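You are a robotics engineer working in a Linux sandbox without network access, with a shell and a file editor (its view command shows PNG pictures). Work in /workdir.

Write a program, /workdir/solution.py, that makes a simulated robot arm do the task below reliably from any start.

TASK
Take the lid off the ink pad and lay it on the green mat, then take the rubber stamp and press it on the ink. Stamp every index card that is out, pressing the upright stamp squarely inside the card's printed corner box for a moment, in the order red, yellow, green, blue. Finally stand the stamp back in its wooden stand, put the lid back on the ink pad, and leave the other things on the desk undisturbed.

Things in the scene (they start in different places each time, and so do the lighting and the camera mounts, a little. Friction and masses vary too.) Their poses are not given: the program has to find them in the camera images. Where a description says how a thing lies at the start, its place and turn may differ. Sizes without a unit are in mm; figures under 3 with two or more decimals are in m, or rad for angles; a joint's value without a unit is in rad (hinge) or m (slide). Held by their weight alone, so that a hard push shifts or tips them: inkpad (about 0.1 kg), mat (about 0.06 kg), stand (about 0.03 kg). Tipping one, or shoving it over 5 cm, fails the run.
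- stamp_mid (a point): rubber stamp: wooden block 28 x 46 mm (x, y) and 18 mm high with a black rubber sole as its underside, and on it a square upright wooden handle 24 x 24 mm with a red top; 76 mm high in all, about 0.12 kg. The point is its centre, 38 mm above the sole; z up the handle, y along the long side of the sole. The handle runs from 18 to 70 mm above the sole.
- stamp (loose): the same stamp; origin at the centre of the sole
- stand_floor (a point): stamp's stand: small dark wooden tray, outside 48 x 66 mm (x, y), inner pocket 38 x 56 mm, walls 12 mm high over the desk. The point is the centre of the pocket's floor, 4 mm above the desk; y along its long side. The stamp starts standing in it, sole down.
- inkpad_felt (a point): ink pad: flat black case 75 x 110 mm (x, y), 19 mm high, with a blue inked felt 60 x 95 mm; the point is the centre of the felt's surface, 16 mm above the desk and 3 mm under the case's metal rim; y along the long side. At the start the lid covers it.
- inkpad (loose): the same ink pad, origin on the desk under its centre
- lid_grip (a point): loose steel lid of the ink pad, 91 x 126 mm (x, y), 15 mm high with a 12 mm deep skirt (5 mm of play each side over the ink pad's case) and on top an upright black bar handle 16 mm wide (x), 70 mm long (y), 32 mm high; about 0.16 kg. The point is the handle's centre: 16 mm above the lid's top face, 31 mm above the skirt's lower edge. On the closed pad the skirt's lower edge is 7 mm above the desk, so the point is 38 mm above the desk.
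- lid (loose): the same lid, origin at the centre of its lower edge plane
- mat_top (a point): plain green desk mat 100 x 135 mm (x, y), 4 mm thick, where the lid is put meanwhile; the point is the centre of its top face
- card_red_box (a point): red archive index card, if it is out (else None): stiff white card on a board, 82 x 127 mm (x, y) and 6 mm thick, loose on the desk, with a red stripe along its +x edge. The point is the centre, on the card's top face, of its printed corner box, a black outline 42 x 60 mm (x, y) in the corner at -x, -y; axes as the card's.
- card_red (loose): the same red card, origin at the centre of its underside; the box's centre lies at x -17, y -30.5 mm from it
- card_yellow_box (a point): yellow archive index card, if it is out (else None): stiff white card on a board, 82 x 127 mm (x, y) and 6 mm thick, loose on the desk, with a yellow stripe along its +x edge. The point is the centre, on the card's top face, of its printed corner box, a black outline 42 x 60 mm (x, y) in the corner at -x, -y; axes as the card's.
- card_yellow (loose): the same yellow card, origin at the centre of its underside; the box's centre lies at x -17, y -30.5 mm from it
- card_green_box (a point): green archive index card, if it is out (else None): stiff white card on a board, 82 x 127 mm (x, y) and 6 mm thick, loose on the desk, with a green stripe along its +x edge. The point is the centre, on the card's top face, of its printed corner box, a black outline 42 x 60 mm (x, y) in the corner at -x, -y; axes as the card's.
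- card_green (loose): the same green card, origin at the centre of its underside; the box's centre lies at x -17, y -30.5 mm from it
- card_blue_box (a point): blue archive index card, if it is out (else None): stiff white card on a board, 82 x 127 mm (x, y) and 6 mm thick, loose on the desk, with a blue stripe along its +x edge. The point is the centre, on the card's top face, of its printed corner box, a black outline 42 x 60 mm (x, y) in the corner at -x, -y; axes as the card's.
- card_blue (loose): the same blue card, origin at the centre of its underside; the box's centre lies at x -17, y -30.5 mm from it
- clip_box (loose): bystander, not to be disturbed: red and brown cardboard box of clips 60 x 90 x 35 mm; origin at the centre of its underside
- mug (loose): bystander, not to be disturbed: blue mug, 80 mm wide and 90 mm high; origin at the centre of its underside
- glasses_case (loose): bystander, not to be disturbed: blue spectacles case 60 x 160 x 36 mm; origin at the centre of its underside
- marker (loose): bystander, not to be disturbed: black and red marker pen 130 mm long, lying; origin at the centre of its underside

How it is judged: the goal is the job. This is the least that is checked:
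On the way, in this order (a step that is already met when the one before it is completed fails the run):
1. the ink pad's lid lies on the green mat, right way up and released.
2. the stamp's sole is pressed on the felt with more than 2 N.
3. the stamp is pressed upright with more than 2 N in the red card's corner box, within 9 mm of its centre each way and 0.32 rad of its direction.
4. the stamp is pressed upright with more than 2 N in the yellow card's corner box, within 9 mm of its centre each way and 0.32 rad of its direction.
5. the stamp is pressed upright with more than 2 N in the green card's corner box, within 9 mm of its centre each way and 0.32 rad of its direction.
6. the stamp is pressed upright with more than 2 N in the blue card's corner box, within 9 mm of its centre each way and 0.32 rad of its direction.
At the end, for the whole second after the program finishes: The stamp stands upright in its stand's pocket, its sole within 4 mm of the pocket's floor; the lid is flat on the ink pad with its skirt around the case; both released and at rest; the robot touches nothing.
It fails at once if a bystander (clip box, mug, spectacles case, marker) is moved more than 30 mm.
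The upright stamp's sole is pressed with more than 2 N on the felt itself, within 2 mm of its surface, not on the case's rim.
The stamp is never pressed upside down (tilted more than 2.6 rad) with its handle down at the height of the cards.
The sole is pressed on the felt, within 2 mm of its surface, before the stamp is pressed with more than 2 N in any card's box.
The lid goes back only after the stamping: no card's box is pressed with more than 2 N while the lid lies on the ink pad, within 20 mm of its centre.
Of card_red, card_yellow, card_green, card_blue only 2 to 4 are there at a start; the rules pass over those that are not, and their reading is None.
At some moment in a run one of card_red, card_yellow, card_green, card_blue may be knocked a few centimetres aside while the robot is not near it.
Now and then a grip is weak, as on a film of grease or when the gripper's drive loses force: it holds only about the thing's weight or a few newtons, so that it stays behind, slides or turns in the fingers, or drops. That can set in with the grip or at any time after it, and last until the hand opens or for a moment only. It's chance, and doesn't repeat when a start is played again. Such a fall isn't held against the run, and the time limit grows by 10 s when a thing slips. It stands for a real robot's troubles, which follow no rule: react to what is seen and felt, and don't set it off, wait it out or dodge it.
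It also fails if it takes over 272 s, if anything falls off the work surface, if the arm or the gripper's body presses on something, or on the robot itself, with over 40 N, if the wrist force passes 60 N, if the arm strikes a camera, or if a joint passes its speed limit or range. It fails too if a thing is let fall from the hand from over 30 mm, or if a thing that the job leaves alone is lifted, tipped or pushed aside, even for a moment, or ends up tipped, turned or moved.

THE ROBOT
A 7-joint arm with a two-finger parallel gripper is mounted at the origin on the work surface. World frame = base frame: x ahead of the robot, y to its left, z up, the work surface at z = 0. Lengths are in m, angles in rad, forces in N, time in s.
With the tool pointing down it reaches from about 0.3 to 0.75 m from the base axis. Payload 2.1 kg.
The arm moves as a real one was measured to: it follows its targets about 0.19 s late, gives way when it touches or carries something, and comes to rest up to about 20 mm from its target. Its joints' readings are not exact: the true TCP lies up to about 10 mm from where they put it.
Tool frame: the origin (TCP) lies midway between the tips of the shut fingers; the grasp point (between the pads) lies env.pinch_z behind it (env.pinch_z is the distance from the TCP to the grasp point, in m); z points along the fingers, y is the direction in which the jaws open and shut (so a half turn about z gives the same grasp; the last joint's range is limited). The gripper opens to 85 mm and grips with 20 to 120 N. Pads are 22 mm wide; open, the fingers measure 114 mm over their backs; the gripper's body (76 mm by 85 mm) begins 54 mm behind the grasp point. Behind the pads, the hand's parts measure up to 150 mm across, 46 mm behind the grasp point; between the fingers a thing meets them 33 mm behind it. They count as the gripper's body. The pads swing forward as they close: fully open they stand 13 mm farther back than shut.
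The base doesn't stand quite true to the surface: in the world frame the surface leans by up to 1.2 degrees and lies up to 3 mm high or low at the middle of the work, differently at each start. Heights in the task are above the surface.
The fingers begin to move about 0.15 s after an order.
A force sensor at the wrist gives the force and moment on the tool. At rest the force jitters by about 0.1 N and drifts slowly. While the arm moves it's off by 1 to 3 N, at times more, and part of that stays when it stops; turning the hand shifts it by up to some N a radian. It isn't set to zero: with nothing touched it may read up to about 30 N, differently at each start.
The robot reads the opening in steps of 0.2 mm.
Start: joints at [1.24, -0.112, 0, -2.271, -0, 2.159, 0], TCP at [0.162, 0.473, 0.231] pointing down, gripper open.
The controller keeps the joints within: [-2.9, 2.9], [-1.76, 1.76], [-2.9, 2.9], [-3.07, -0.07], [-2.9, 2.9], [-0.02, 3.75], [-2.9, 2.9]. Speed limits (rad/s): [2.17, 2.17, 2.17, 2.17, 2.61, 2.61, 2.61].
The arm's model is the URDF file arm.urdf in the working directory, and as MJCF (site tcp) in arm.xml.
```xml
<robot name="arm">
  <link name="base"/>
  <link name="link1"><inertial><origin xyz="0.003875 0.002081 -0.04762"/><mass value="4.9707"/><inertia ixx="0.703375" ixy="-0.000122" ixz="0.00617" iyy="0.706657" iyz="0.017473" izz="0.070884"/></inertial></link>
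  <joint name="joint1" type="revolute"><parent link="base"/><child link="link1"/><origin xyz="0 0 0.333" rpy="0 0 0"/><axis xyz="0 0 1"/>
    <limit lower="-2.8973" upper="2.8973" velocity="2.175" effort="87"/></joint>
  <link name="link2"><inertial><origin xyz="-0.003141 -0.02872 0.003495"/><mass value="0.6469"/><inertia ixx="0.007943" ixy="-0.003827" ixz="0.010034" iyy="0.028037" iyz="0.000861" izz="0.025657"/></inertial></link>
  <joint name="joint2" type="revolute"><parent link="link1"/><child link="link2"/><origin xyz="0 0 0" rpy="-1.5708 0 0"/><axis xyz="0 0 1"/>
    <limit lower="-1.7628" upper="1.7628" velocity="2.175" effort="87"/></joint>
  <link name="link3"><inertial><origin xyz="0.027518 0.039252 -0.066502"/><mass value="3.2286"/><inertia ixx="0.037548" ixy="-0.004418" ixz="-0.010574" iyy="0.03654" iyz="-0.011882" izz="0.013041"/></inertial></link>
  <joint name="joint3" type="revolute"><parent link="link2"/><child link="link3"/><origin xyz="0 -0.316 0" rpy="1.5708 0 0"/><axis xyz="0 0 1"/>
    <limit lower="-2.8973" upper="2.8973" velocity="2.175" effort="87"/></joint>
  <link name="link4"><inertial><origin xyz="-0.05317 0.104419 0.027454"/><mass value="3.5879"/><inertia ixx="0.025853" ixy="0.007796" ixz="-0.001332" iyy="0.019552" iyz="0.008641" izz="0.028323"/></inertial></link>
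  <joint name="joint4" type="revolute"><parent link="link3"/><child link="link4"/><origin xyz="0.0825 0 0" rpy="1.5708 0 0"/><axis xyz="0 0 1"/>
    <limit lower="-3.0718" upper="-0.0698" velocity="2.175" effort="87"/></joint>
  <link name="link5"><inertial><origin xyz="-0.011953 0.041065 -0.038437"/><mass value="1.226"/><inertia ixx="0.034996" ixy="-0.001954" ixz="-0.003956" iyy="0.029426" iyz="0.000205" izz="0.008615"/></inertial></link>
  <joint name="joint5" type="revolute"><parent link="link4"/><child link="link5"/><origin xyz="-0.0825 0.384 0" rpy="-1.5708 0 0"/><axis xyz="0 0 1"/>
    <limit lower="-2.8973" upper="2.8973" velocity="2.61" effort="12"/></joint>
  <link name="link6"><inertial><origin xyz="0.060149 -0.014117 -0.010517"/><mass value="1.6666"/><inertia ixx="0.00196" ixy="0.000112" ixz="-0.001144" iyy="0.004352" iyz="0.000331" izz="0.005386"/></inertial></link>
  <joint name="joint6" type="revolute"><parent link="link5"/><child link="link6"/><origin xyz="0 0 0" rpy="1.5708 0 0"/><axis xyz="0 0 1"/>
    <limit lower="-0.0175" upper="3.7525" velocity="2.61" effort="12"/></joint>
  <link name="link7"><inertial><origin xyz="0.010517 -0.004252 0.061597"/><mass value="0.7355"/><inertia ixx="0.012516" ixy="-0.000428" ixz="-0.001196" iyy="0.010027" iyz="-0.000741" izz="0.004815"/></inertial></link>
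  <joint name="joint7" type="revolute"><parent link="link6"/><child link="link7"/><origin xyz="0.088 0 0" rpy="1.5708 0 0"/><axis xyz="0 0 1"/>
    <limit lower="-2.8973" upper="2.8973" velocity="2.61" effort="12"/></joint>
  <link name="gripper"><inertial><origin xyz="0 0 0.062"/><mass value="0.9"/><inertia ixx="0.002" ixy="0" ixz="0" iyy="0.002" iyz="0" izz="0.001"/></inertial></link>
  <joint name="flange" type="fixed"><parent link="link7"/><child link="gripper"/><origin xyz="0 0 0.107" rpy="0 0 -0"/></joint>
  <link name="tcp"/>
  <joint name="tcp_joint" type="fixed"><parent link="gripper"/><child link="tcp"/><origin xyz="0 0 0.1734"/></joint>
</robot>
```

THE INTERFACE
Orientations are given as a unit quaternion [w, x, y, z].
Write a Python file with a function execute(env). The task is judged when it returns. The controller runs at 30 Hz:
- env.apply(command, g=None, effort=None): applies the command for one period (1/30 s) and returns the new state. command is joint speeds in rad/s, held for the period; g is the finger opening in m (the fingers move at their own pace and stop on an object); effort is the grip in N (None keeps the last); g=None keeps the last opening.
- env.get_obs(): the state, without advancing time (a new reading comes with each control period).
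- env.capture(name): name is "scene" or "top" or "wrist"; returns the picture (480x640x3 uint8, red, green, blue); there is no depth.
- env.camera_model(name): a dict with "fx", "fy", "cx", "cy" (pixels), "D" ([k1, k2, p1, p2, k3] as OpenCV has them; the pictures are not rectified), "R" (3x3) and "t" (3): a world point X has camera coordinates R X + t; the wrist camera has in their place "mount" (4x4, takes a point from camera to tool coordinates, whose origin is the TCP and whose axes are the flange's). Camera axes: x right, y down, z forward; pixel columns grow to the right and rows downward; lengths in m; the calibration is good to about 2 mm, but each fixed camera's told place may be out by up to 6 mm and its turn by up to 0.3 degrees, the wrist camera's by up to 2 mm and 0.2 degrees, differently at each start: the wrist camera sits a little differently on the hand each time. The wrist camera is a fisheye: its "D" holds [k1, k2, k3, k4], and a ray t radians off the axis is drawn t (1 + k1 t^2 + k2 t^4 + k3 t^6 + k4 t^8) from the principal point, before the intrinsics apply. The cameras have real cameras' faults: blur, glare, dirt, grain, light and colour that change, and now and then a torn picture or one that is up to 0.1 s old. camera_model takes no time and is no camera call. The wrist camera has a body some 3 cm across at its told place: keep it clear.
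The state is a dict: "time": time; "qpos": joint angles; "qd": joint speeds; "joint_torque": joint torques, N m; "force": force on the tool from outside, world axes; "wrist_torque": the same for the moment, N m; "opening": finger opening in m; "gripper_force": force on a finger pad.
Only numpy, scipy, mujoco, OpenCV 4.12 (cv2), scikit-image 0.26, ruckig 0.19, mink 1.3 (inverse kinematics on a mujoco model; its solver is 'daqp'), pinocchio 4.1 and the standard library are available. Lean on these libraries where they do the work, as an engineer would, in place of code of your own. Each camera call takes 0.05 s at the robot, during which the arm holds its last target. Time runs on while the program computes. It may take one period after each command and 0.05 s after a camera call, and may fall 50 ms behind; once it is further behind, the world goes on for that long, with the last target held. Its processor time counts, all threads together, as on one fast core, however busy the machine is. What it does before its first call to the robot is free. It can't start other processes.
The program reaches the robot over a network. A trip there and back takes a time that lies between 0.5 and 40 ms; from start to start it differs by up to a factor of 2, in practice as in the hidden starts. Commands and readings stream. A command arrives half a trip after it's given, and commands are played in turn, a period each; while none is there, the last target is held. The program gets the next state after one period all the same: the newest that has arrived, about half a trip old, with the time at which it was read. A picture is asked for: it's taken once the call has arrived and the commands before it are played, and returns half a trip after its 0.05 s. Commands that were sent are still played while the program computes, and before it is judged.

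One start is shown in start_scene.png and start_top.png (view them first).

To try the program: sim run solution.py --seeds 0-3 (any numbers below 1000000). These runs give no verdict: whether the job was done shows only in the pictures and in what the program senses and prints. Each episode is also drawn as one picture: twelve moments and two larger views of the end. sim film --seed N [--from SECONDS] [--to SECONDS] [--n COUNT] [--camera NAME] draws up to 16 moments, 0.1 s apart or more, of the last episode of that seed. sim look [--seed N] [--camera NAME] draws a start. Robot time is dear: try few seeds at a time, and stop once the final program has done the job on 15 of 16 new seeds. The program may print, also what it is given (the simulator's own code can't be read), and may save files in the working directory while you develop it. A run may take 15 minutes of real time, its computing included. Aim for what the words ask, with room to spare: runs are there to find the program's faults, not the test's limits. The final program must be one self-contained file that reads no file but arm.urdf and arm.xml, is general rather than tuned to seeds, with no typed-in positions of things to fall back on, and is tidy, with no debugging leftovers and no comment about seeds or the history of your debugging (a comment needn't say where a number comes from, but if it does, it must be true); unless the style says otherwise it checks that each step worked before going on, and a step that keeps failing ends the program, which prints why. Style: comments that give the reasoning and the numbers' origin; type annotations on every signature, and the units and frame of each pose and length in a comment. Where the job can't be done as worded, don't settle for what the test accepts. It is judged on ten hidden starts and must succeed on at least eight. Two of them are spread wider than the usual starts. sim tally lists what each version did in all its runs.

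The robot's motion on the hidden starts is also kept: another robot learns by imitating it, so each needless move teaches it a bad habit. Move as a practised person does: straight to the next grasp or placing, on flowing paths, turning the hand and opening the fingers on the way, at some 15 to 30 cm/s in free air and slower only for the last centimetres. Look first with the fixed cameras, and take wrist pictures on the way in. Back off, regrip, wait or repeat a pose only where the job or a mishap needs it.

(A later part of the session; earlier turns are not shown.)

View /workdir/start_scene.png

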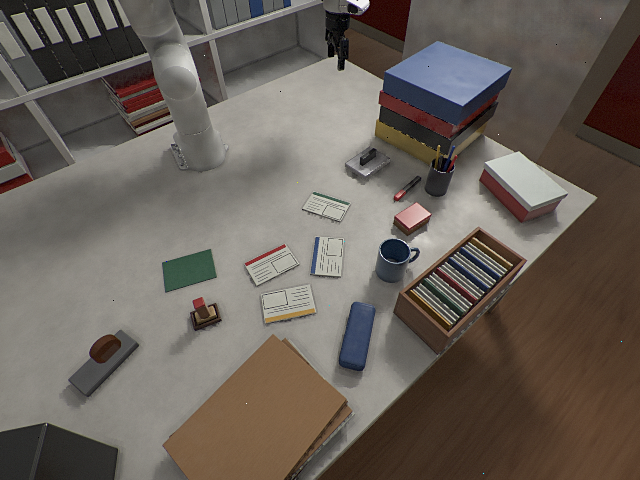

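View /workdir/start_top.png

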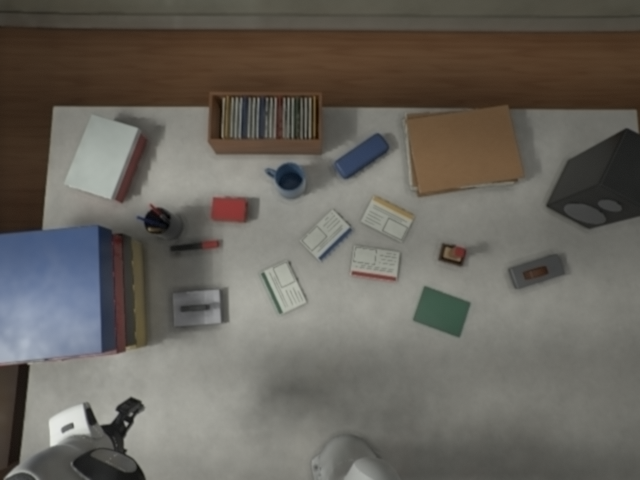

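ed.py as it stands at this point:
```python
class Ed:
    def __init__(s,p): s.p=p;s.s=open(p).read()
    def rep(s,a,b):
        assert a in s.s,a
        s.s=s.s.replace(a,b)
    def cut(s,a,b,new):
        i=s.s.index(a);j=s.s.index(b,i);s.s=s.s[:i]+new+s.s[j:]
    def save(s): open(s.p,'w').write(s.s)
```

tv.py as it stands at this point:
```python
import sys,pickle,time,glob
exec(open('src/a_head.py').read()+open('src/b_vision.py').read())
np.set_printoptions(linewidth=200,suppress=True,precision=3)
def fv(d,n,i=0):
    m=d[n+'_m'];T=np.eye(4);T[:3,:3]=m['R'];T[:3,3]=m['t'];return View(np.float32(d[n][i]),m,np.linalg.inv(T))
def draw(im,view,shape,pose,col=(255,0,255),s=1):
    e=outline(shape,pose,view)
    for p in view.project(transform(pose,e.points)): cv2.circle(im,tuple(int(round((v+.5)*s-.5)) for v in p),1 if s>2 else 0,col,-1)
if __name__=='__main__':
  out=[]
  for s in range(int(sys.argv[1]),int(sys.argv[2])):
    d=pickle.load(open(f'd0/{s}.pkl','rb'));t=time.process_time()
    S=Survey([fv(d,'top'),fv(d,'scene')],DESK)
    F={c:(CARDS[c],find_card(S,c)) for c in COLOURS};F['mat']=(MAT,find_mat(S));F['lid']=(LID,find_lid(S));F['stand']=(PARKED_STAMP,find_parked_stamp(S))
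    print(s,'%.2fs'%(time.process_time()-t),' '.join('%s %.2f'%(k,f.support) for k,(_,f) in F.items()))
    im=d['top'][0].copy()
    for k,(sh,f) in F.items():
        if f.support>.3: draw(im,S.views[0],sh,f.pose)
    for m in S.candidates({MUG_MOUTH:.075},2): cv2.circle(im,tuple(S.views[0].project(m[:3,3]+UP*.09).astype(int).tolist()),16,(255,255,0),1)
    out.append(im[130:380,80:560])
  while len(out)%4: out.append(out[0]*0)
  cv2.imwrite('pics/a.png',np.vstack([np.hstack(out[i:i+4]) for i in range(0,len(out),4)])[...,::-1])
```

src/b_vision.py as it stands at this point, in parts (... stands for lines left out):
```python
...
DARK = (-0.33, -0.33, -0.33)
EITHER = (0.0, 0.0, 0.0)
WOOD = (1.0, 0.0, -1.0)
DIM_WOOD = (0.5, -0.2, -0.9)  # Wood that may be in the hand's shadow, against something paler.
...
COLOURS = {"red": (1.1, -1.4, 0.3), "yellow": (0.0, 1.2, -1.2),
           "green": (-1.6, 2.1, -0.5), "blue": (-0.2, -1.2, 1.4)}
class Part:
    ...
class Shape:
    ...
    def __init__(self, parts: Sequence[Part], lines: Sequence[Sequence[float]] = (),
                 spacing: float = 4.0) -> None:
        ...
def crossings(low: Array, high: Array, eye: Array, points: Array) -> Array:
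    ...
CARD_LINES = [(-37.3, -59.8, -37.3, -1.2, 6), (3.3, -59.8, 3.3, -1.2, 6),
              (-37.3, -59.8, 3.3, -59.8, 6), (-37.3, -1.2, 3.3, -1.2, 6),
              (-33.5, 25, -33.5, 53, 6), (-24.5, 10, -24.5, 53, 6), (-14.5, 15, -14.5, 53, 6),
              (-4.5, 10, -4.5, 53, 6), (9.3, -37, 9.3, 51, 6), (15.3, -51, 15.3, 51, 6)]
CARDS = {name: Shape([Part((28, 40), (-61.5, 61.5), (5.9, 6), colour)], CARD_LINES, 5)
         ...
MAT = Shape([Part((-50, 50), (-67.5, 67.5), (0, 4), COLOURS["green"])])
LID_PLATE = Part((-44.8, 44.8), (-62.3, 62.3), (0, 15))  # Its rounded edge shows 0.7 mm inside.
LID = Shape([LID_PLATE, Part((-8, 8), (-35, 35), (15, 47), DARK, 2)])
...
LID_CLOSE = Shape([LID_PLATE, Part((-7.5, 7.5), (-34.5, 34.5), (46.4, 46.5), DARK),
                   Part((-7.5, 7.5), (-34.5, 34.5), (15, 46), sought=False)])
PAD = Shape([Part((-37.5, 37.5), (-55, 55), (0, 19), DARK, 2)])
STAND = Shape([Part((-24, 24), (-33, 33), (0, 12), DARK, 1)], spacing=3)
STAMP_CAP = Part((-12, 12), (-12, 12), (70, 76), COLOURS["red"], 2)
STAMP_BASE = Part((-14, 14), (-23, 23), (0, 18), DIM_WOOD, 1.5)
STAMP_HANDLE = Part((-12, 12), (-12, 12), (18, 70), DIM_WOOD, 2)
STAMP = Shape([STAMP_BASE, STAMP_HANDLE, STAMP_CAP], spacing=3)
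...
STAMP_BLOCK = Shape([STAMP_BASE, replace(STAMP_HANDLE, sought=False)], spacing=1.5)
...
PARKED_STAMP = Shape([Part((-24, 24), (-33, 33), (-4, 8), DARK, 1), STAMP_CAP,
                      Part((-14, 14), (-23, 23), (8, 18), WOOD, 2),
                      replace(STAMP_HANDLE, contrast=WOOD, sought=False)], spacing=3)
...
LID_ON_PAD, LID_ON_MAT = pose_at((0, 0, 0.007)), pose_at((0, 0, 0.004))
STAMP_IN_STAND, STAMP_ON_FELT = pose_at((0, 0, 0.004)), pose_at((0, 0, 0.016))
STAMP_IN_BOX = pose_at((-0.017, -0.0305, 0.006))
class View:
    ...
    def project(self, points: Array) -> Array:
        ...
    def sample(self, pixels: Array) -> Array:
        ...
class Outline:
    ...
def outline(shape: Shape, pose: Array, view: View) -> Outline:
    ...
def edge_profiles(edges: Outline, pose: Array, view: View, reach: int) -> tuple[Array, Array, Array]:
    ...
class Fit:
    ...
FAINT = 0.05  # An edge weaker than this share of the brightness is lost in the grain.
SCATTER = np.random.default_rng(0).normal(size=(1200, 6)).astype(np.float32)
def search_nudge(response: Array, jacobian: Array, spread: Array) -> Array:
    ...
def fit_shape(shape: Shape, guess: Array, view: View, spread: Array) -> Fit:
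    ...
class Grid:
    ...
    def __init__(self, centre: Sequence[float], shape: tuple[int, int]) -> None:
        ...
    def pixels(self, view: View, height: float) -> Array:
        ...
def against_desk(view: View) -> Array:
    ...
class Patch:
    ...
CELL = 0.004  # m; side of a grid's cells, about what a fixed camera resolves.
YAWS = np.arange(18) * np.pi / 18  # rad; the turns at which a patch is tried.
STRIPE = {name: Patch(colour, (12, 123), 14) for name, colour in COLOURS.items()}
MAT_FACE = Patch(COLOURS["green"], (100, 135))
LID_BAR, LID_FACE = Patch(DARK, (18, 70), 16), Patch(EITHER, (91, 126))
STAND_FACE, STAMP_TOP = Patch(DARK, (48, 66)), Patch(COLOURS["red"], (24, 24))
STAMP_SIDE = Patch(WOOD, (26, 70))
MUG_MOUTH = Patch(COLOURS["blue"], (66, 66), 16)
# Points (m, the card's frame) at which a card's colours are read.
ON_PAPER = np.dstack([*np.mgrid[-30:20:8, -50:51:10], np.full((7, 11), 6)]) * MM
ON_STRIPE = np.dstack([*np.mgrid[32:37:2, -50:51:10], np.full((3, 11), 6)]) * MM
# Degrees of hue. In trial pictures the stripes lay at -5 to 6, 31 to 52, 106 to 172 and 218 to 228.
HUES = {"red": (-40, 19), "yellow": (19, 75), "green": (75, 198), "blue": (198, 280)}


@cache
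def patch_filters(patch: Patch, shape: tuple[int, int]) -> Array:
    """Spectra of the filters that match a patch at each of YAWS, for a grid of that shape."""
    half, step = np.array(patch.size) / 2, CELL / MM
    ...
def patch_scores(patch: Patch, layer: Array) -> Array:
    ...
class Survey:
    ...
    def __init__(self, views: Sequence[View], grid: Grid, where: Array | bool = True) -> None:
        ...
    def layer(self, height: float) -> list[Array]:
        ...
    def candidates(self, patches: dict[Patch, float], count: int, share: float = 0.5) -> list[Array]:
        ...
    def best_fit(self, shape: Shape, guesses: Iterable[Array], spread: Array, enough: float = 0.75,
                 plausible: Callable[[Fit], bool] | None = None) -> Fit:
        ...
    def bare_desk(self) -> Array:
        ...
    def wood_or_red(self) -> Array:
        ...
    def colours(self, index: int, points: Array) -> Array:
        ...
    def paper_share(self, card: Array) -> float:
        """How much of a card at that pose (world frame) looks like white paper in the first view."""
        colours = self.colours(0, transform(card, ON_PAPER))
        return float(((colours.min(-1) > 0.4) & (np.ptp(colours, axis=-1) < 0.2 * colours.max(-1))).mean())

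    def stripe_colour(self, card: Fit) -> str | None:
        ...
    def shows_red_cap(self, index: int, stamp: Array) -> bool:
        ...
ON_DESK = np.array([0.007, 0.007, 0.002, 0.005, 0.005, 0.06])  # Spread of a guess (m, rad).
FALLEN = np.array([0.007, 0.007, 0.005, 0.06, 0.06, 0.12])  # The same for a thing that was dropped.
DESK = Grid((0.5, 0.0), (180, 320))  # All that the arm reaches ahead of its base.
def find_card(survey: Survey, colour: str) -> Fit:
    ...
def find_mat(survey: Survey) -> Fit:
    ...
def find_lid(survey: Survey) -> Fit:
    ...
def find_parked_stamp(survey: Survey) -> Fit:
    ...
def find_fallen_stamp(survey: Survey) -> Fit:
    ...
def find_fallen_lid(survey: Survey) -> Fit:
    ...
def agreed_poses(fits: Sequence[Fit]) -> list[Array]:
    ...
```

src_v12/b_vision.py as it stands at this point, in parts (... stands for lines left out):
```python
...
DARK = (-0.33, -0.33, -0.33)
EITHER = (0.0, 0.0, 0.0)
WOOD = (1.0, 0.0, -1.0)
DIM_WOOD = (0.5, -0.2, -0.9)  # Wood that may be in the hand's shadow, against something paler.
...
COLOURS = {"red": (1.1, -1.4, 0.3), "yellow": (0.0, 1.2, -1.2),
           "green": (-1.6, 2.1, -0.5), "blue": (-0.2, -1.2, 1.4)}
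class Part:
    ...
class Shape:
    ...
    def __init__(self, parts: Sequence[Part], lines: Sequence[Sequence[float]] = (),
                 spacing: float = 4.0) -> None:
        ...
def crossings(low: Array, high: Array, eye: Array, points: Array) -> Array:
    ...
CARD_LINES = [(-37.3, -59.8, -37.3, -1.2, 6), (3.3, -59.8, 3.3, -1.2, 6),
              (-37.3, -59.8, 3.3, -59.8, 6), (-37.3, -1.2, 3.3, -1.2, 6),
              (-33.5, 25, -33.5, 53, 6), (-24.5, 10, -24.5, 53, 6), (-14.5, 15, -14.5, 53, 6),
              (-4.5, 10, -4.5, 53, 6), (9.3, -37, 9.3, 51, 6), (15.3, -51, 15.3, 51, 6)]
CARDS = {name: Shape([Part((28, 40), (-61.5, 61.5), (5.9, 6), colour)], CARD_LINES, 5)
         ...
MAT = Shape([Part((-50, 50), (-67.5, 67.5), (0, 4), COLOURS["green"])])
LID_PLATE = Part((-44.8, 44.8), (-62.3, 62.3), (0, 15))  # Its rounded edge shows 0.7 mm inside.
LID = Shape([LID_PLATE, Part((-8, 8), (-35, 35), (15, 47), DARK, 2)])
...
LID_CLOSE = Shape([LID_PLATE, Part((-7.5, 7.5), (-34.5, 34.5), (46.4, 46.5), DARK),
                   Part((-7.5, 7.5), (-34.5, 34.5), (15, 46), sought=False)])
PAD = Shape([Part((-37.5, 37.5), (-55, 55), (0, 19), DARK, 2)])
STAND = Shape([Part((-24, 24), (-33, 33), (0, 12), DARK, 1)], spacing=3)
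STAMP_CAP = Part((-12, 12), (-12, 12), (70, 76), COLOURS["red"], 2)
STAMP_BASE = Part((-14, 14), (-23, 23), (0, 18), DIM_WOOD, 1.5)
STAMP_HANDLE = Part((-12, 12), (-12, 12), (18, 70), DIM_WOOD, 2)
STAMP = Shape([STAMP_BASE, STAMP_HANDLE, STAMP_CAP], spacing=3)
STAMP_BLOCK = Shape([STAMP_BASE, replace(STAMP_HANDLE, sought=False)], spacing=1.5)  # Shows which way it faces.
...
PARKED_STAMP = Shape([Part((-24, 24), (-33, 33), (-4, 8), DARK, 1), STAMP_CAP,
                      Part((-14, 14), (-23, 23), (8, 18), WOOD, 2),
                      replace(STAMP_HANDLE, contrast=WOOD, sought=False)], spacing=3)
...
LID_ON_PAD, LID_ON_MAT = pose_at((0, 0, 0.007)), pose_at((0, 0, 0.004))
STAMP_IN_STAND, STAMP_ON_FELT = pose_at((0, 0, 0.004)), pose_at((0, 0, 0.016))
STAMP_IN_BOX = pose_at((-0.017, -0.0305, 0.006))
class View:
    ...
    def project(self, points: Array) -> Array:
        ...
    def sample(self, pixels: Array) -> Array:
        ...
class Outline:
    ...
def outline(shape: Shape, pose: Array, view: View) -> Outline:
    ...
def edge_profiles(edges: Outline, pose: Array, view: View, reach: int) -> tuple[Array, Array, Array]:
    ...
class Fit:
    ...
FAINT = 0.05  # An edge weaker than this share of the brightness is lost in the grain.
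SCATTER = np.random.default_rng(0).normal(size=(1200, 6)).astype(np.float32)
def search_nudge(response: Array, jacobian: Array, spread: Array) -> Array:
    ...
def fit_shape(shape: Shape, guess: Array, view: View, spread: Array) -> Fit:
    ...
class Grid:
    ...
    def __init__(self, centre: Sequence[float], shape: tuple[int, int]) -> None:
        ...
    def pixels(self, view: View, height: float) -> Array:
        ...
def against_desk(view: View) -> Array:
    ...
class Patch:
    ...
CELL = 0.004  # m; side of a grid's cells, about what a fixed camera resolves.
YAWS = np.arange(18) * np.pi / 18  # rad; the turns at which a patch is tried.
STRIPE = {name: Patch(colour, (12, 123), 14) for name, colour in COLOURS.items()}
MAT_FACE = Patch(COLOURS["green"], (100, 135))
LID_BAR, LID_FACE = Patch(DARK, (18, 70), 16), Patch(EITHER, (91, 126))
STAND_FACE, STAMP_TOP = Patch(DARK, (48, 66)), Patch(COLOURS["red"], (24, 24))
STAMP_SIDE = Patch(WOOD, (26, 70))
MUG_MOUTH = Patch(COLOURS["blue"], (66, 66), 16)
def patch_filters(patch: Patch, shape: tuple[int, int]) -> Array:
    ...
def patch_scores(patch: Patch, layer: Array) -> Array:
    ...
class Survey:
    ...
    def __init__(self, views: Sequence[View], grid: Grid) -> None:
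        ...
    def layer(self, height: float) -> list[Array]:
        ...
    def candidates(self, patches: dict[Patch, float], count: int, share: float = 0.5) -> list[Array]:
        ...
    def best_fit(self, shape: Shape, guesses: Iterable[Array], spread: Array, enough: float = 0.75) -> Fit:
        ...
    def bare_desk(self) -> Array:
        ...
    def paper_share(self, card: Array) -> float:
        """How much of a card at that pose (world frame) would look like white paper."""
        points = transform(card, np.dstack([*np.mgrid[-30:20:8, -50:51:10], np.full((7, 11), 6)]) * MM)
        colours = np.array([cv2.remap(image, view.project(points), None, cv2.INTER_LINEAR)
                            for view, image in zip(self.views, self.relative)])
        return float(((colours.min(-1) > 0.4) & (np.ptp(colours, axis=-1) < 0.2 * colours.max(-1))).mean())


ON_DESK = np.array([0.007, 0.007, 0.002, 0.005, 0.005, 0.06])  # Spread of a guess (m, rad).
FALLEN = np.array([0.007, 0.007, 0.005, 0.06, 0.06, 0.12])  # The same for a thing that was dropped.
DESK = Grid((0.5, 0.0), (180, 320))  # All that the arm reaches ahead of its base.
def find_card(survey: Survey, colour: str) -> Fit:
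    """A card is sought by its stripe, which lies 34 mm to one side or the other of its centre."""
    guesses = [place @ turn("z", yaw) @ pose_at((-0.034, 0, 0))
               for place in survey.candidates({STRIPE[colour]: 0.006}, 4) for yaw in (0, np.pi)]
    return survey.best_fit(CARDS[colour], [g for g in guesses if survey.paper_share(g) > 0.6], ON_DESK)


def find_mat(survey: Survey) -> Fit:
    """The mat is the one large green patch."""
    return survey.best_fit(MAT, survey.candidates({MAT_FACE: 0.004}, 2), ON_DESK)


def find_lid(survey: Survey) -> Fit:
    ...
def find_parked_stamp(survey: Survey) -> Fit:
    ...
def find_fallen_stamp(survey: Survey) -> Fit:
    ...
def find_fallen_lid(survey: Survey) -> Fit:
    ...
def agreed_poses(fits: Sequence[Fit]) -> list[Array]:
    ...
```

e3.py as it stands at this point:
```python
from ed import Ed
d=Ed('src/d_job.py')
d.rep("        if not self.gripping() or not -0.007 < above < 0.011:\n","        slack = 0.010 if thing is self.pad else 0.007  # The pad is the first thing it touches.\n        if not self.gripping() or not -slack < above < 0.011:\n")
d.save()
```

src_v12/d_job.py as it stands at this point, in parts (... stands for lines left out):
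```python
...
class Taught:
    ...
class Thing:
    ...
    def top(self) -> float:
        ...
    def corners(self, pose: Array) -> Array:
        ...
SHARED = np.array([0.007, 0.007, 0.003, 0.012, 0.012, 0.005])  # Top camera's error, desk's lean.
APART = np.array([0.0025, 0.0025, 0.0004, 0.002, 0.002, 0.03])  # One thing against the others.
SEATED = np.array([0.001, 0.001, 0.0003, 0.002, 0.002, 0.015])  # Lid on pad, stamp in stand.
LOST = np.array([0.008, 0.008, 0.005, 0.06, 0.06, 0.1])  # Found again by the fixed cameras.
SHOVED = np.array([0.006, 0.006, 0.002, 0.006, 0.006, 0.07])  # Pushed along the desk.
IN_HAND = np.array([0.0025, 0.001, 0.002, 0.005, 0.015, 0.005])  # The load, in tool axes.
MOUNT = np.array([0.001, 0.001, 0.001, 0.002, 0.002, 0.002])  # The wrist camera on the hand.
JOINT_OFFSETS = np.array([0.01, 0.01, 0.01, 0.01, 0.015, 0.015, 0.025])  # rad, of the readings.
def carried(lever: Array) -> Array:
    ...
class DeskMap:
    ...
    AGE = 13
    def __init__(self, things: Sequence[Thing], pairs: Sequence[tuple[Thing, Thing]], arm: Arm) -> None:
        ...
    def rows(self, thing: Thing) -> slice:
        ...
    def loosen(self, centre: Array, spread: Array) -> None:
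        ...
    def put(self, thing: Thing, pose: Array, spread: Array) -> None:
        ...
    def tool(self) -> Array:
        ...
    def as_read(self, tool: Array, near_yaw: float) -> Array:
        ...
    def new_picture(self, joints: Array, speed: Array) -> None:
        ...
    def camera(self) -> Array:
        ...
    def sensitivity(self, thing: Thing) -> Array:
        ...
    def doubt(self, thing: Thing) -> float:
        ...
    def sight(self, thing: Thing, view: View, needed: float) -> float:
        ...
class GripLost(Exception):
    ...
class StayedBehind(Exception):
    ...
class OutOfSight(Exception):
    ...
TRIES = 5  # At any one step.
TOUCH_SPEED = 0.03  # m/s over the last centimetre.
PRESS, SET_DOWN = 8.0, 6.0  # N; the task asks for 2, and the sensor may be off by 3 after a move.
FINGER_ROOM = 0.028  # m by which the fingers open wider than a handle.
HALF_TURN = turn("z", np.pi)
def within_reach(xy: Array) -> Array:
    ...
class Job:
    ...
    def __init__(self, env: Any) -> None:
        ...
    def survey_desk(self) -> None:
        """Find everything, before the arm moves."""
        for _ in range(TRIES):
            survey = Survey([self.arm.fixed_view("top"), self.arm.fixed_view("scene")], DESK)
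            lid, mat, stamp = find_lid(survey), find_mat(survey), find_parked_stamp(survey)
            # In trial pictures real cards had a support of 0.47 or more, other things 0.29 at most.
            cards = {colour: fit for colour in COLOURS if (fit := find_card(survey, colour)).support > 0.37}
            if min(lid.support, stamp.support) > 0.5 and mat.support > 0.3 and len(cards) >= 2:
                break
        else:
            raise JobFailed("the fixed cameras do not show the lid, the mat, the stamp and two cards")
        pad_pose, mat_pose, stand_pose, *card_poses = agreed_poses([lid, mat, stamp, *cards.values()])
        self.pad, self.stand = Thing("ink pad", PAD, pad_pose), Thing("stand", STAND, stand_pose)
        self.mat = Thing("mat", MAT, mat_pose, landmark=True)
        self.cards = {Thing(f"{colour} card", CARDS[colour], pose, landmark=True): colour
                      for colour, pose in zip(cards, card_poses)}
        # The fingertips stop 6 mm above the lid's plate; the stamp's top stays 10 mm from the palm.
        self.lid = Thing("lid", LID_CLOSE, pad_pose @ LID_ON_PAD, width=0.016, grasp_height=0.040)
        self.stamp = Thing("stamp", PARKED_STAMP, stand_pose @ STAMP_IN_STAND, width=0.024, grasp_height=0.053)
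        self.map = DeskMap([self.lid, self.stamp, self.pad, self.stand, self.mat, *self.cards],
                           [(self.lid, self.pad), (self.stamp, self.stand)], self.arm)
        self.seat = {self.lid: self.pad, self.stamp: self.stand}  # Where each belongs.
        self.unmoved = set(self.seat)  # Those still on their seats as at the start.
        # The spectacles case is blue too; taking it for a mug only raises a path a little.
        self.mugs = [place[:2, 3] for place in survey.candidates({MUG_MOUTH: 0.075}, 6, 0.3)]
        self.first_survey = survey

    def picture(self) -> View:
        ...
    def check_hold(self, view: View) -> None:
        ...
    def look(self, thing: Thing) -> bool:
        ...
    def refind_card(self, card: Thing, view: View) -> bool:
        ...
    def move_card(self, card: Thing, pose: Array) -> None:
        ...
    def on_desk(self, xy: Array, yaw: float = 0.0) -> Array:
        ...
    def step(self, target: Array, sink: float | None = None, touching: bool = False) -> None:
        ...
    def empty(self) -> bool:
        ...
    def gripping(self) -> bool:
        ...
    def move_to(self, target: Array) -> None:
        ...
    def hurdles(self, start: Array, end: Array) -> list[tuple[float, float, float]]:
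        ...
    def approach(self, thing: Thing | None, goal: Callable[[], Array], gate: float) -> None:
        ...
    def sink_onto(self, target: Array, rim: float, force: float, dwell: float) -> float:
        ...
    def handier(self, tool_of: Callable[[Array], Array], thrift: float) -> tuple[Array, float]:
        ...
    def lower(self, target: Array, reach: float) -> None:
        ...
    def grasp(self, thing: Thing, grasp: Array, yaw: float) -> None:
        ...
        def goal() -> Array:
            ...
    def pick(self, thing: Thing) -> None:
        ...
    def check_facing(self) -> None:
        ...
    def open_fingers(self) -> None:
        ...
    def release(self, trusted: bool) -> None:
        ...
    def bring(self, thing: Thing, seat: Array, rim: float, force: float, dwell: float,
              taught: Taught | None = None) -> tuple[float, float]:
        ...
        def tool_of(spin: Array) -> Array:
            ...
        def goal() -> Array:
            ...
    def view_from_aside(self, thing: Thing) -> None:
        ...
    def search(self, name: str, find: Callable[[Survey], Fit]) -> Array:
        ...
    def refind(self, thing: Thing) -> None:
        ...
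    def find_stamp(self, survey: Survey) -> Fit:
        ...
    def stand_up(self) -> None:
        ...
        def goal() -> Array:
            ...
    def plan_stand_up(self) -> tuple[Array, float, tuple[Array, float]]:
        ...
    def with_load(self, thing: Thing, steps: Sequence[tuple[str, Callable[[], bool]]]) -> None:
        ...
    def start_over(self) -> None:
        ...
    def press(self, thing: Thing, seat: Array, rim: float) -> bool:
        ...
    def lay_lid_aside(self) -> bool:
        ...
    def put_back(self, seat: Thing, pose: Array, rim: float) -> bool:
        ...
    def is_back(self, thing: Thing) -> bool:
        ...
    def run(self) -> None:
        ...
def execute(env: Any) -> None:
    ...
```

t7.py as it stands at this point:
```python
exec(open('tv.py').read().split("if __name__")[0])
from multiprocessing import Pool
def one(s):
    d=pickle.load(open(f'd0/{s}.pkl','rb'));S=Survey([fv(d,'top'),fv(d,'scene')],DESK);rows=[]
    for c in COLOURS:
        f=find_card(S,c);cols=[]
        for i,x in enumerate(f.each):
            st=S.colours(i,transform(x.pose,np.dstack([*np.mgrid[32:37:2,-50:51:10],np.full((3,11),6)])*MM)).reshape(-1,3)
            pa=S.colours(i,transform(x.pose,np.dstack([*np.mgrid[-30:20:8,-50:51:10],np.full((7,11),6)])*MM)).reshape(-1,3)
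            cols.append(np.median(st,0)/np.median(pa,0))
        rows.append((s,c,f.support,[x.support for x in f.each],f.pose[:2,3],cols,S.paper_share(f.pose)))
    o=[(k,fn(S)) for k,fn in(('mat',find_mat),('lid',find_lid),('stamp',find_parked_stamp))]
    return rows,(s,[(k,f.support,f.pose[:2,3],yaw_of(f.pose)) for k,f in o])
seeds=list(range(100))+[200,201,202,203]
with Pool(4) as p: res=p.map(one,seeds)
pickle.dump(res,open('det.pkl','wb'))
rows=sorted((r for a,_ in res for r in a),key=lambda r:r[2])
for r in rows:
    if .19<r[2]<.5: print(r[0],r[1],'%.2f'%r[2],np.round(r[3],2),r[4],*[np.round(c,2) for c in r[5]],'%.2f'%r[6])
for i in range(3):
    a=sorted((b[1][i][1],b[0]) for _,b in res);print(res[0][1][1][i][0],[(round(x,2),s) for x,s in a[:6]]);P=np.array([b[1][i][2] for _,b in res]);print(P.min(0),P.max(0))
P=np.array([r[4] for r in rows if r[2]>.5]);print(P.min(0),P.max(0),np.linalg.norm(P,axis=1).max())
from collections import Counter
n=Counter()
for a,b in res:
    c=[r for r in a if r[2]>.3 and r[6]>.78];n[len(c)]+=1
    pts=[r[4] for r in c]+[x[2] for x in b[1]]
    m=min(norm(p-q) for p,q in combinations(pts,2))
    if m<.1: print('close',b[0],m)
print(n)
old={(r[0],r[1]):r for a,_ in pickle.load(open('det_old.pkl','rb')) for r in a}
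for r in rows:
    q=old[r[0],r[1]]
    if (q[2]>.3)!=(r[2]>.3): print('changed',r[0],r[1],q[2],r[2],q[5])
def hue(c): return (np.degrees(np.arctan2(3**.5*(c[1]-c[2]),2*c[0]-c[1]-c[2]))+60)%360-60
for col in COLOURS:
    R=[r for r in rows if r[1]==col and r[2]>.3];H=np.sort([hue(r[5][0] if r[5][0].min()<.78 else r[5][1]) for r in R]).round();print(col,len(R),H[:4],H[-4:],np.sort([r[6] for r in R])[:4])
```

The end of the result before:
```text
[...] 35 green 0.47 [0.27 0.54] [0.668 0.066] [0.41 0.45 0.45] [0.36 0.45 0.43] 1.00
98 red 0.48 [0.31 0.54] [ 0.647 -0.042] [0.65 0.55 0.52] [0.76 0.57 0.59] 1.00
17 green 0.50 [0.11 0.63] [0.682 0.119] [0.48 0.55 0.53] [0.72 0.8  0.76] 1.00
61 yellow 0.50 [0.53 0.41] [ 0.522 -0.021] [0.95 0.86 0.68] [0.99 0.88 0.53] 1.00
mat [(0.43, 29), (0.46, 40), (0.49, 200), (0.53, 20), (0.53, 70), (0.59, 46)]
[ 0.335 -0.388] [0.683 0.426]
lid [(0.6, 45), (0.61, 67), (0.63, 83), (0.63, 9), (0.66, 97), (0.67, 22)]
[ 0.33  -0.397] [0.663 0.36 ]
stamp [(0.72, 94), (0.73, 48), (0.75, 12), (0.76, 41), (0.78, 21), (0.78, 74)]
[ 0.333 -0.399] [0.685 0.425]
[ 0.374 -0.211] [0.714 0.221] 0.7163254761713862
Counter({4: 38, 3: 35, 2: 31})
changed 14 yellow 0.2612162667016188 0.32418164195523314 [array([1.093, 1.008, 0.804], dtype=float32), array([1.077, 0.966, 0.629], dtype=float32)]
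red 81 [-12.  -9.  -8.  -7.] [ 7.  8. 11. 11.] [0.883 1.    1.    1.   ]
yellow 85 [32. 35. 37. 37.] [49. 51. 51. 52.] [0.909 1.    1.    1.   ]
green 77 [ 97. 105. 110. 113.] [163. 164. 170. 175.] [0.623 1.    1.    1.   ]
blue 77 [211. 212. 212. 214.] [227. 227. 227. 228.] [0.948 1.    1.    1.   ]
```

```bash
cd /workdir && export OMP_NUM_THREADS=1 && cat > e10.py <<'E'
from ed import Ed
b=Ed('src/b_vision.py')
b.rep('''looks like white paper in the first view."""
        colours = self.colours(0, transform(card, ON_PAPER))
''','''would look like white paper."""
        colours = np.array([self.colours(index, transform(card, ON_PAPER)) for index in range(len(self.views))])
''')
b.rep("lay at -5 to 6, 31 to 52, 106 to 172 and 218 to 228.","lay at -12 to 11, 32 to 52, 97 to 175 and 211 to 228.")
b.rep('''"red": (-40, 19), "yellow": (19, 75), "green": (75, 198), "blue": (198, 280)''','''"red": (-40, 21), "yellow": (21, 72), "green": (72, 195), "blue": (195, 280)''')
b.rep('''def find_mat(''','''def cards_out(survey: Survey) -> dict[str, Fit]:
    """The cards that are on the desk, by colour. The edge of a book or a box can pass for a stripe,
    but it fits poorly, lacks the paper beside it or lies beyond the arm's 0.75 m."""
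    fits = {colour: find_card(survey, colour) for colour in COLOURS}
    return {colour: fit for colour, fit in fits.items()
            if fit.support > 0.28 and survey.paper_share(fit.pose) > 0.85 and norm(fit.pose[:2, 3]) < 0.78}


def find_mat(''')
b.save()
d=Ed('src/d_job.py')
d.cut("            lid, mat, stamp = find_lid(survey)","            if min(lid.support",'''            lid, mat, stamp, cards = find_lid(survey), find_mat(survey), find_parked_stamp(survey), cards_out(survey)
''')
d.save()
E
python e10.py; sed -i 's/r\[2\]>.3 and r\[6\]>.78/r[2]>.28 and r[6]>.85 and norm(r[4])<.78/' t7.py; python t7.py; cat > t10.py <<'E'
exec(open('tv.py').read().split("if __name__")[0])
res=pickle.load(open('det.pkl','rb'));o=[]
for a,b in res:
    s=b[0]
    if s<36: continue
    d=pickle.load(open(f'd0/{s}.pkl','rb'));v=fv(d,'top');im=d['top'][0].copy()
    for r in a:
        if r[2]>.28 and r[6]>.85 and norm(r[4])<.78: cv2.circle(im,v.project(np.r_[r[4],0]).astype(int).tolist(),5,dict(red=(255,0,0),yellow=(255,255,0),green=(0,255,0),blue=(0,90,255))[r[1]],-1)
    for k,_,p,_ in b[1]: cv2.putText(im,k[0].upper(),(v.project(np.r_[p,0]).astype(int)+(-5,5)).tolist(),0,.55,(255,0,255),2)
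    im=im[160:330,165:485].copy();cv2.putText(im,str(s),(0,165),0,.4,(255,255,255));o.append(im)
while len(o)%6:o.append(o[0]*0)
cv2.imwrite('pics/a.png',np.vstack([np.hstack(o[i:i+6]) for i in range(0,len(o),6)])[...,::-1])
E
python t10.py
```

View /workdir/pics/a.png

```text
0 green 0.20 [0.   0.26] [0.304 0.456] [0.5  0.59 0.56] [0.58 0.71 0.68] 0.99
202 red 0.20 [0.01 0.26] [ 0.527 -0.251] [0.79 0.51 0.47] [0.72 0.56 0.55] 0.73
68 green 0.21 [0.07 0.25] [0.601 0.415] [0.68 0.77 0.72] [0.86 1.07 1.  ] 0.94
90 green 0.22 [0.   0.29] [0.631 0.387] [0.99 0.99 0.98] [0.38 0.58 0.6 ] 0.75
15 blue 0.22 [0.09 0.26] [0.804 0.188] [0.36 0.52 0.71] [0.63 0.74 0.93] 0.64
3 red 0.22 [0.27 0.08] [0.335 0.634] [1.3  0.96 0.78] [1.31 1.19 1.01] 0.61
55 red 0.24 [0.17 0.26] [0.56  0.308] [0.79 0.61 0.61] [0.78 0.47 0.45] 0.85
76 blue 0.24 [0.05 0.3 ] [0.795 0.212] [0.58 0.7  0.81] [0.59 0.7  0.8 ] 0.69
83 blue 0.25 [0.1 0.3] [ 0.791 -0.035] [0.96 0.96 0.94] [0.53 0.59 0.79] 0.54
14 yellow 0.26 [0.   0.35] [0.499 0.546] [1.09 1.01 0.8 ] [1.08 0.97 0.63] 0.79
48 green 0.31 [0.04 0.41] [0.65 0.1 ] [0.67 0.77 0.64] [0.58 0.8  0.7 ] 0.64
86 green 0.32 [0.2  0.36] [0.642 0.222] [0.57 0.6  0.56] [0.17 0.23 0.31] 0.98
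93 red 0.42 [0.43 0.39] [ 0.591 -0.018] [0.65 0.46 0.47] [0.76 0.41 0.38] 1.00
51 green 0.43 [0.39 0.44] [ 0.529 -0.063] [0.55 0.59 0.52] [0.82 0.83 0.82] 1.00
35 green 0.47 [0.27 0.54] [0.668 0.066] [0.41 0.45 0.45] [0.36 0.45 0.43] 1.00
98 red 0.48 [0.31 0.54] [ 0.647 -0.042] [0.65 0.55 0.52] [0.76 0.57 0.59] 1.00
17 green 0.50 [0.11 0.63] [0.682 0.119] [0.48 0.55 0.53] [0.72 0.8  0.76] 1.00
61 yellow 0.50 [0.53 0.41] [ 0.522 -0.021] [0.95 0.86 0.68] [0.99 0.88 0.53] 1.00
mat [(0.43, 29), (0.46, 40), (0.49, 200), (0.53, 20), (0.53, 70), (0.59, 46)]
[ 0.335 -0.388] [0.683 0.426]
lid [(0.6, 45), (0.61, 67), (0.63, 83), (0.63, 9), (0.66, 97), (0.67, 22)]
[ 0.33  -0.397] [0.663 0.36 ]
stamp [(0.72, 94), (0.73, 48), (0.75, 12), (0.76, 41), (0.78, 21), (0.78, 74)]
[ 0.333 -0.399] [0.685 0.425]
[ 0.374 -0.211] [0.714 0.221] 0.7163254761713862
Counter({4: 38, 3: 34, 2: 32})
red 81 [-12.  -9.  -8.  -7.] [ 7.  8. 11. 11.] [0.942 0.942 0.994 0.994]
yellow 84 [35. 37. 37. 37.] [49. 51. 51. 52.] [0.994 1.    1.    1.   ]
green 77 [ 97. 105. 110. 113.] [163. 164. 170. 175.] [0.643 0.981 1.    1.   ]
blue 77 [211. 212. 212. 214.] [227. 227. 227. 228.] [0.974 1.    1.    1.   ]
```

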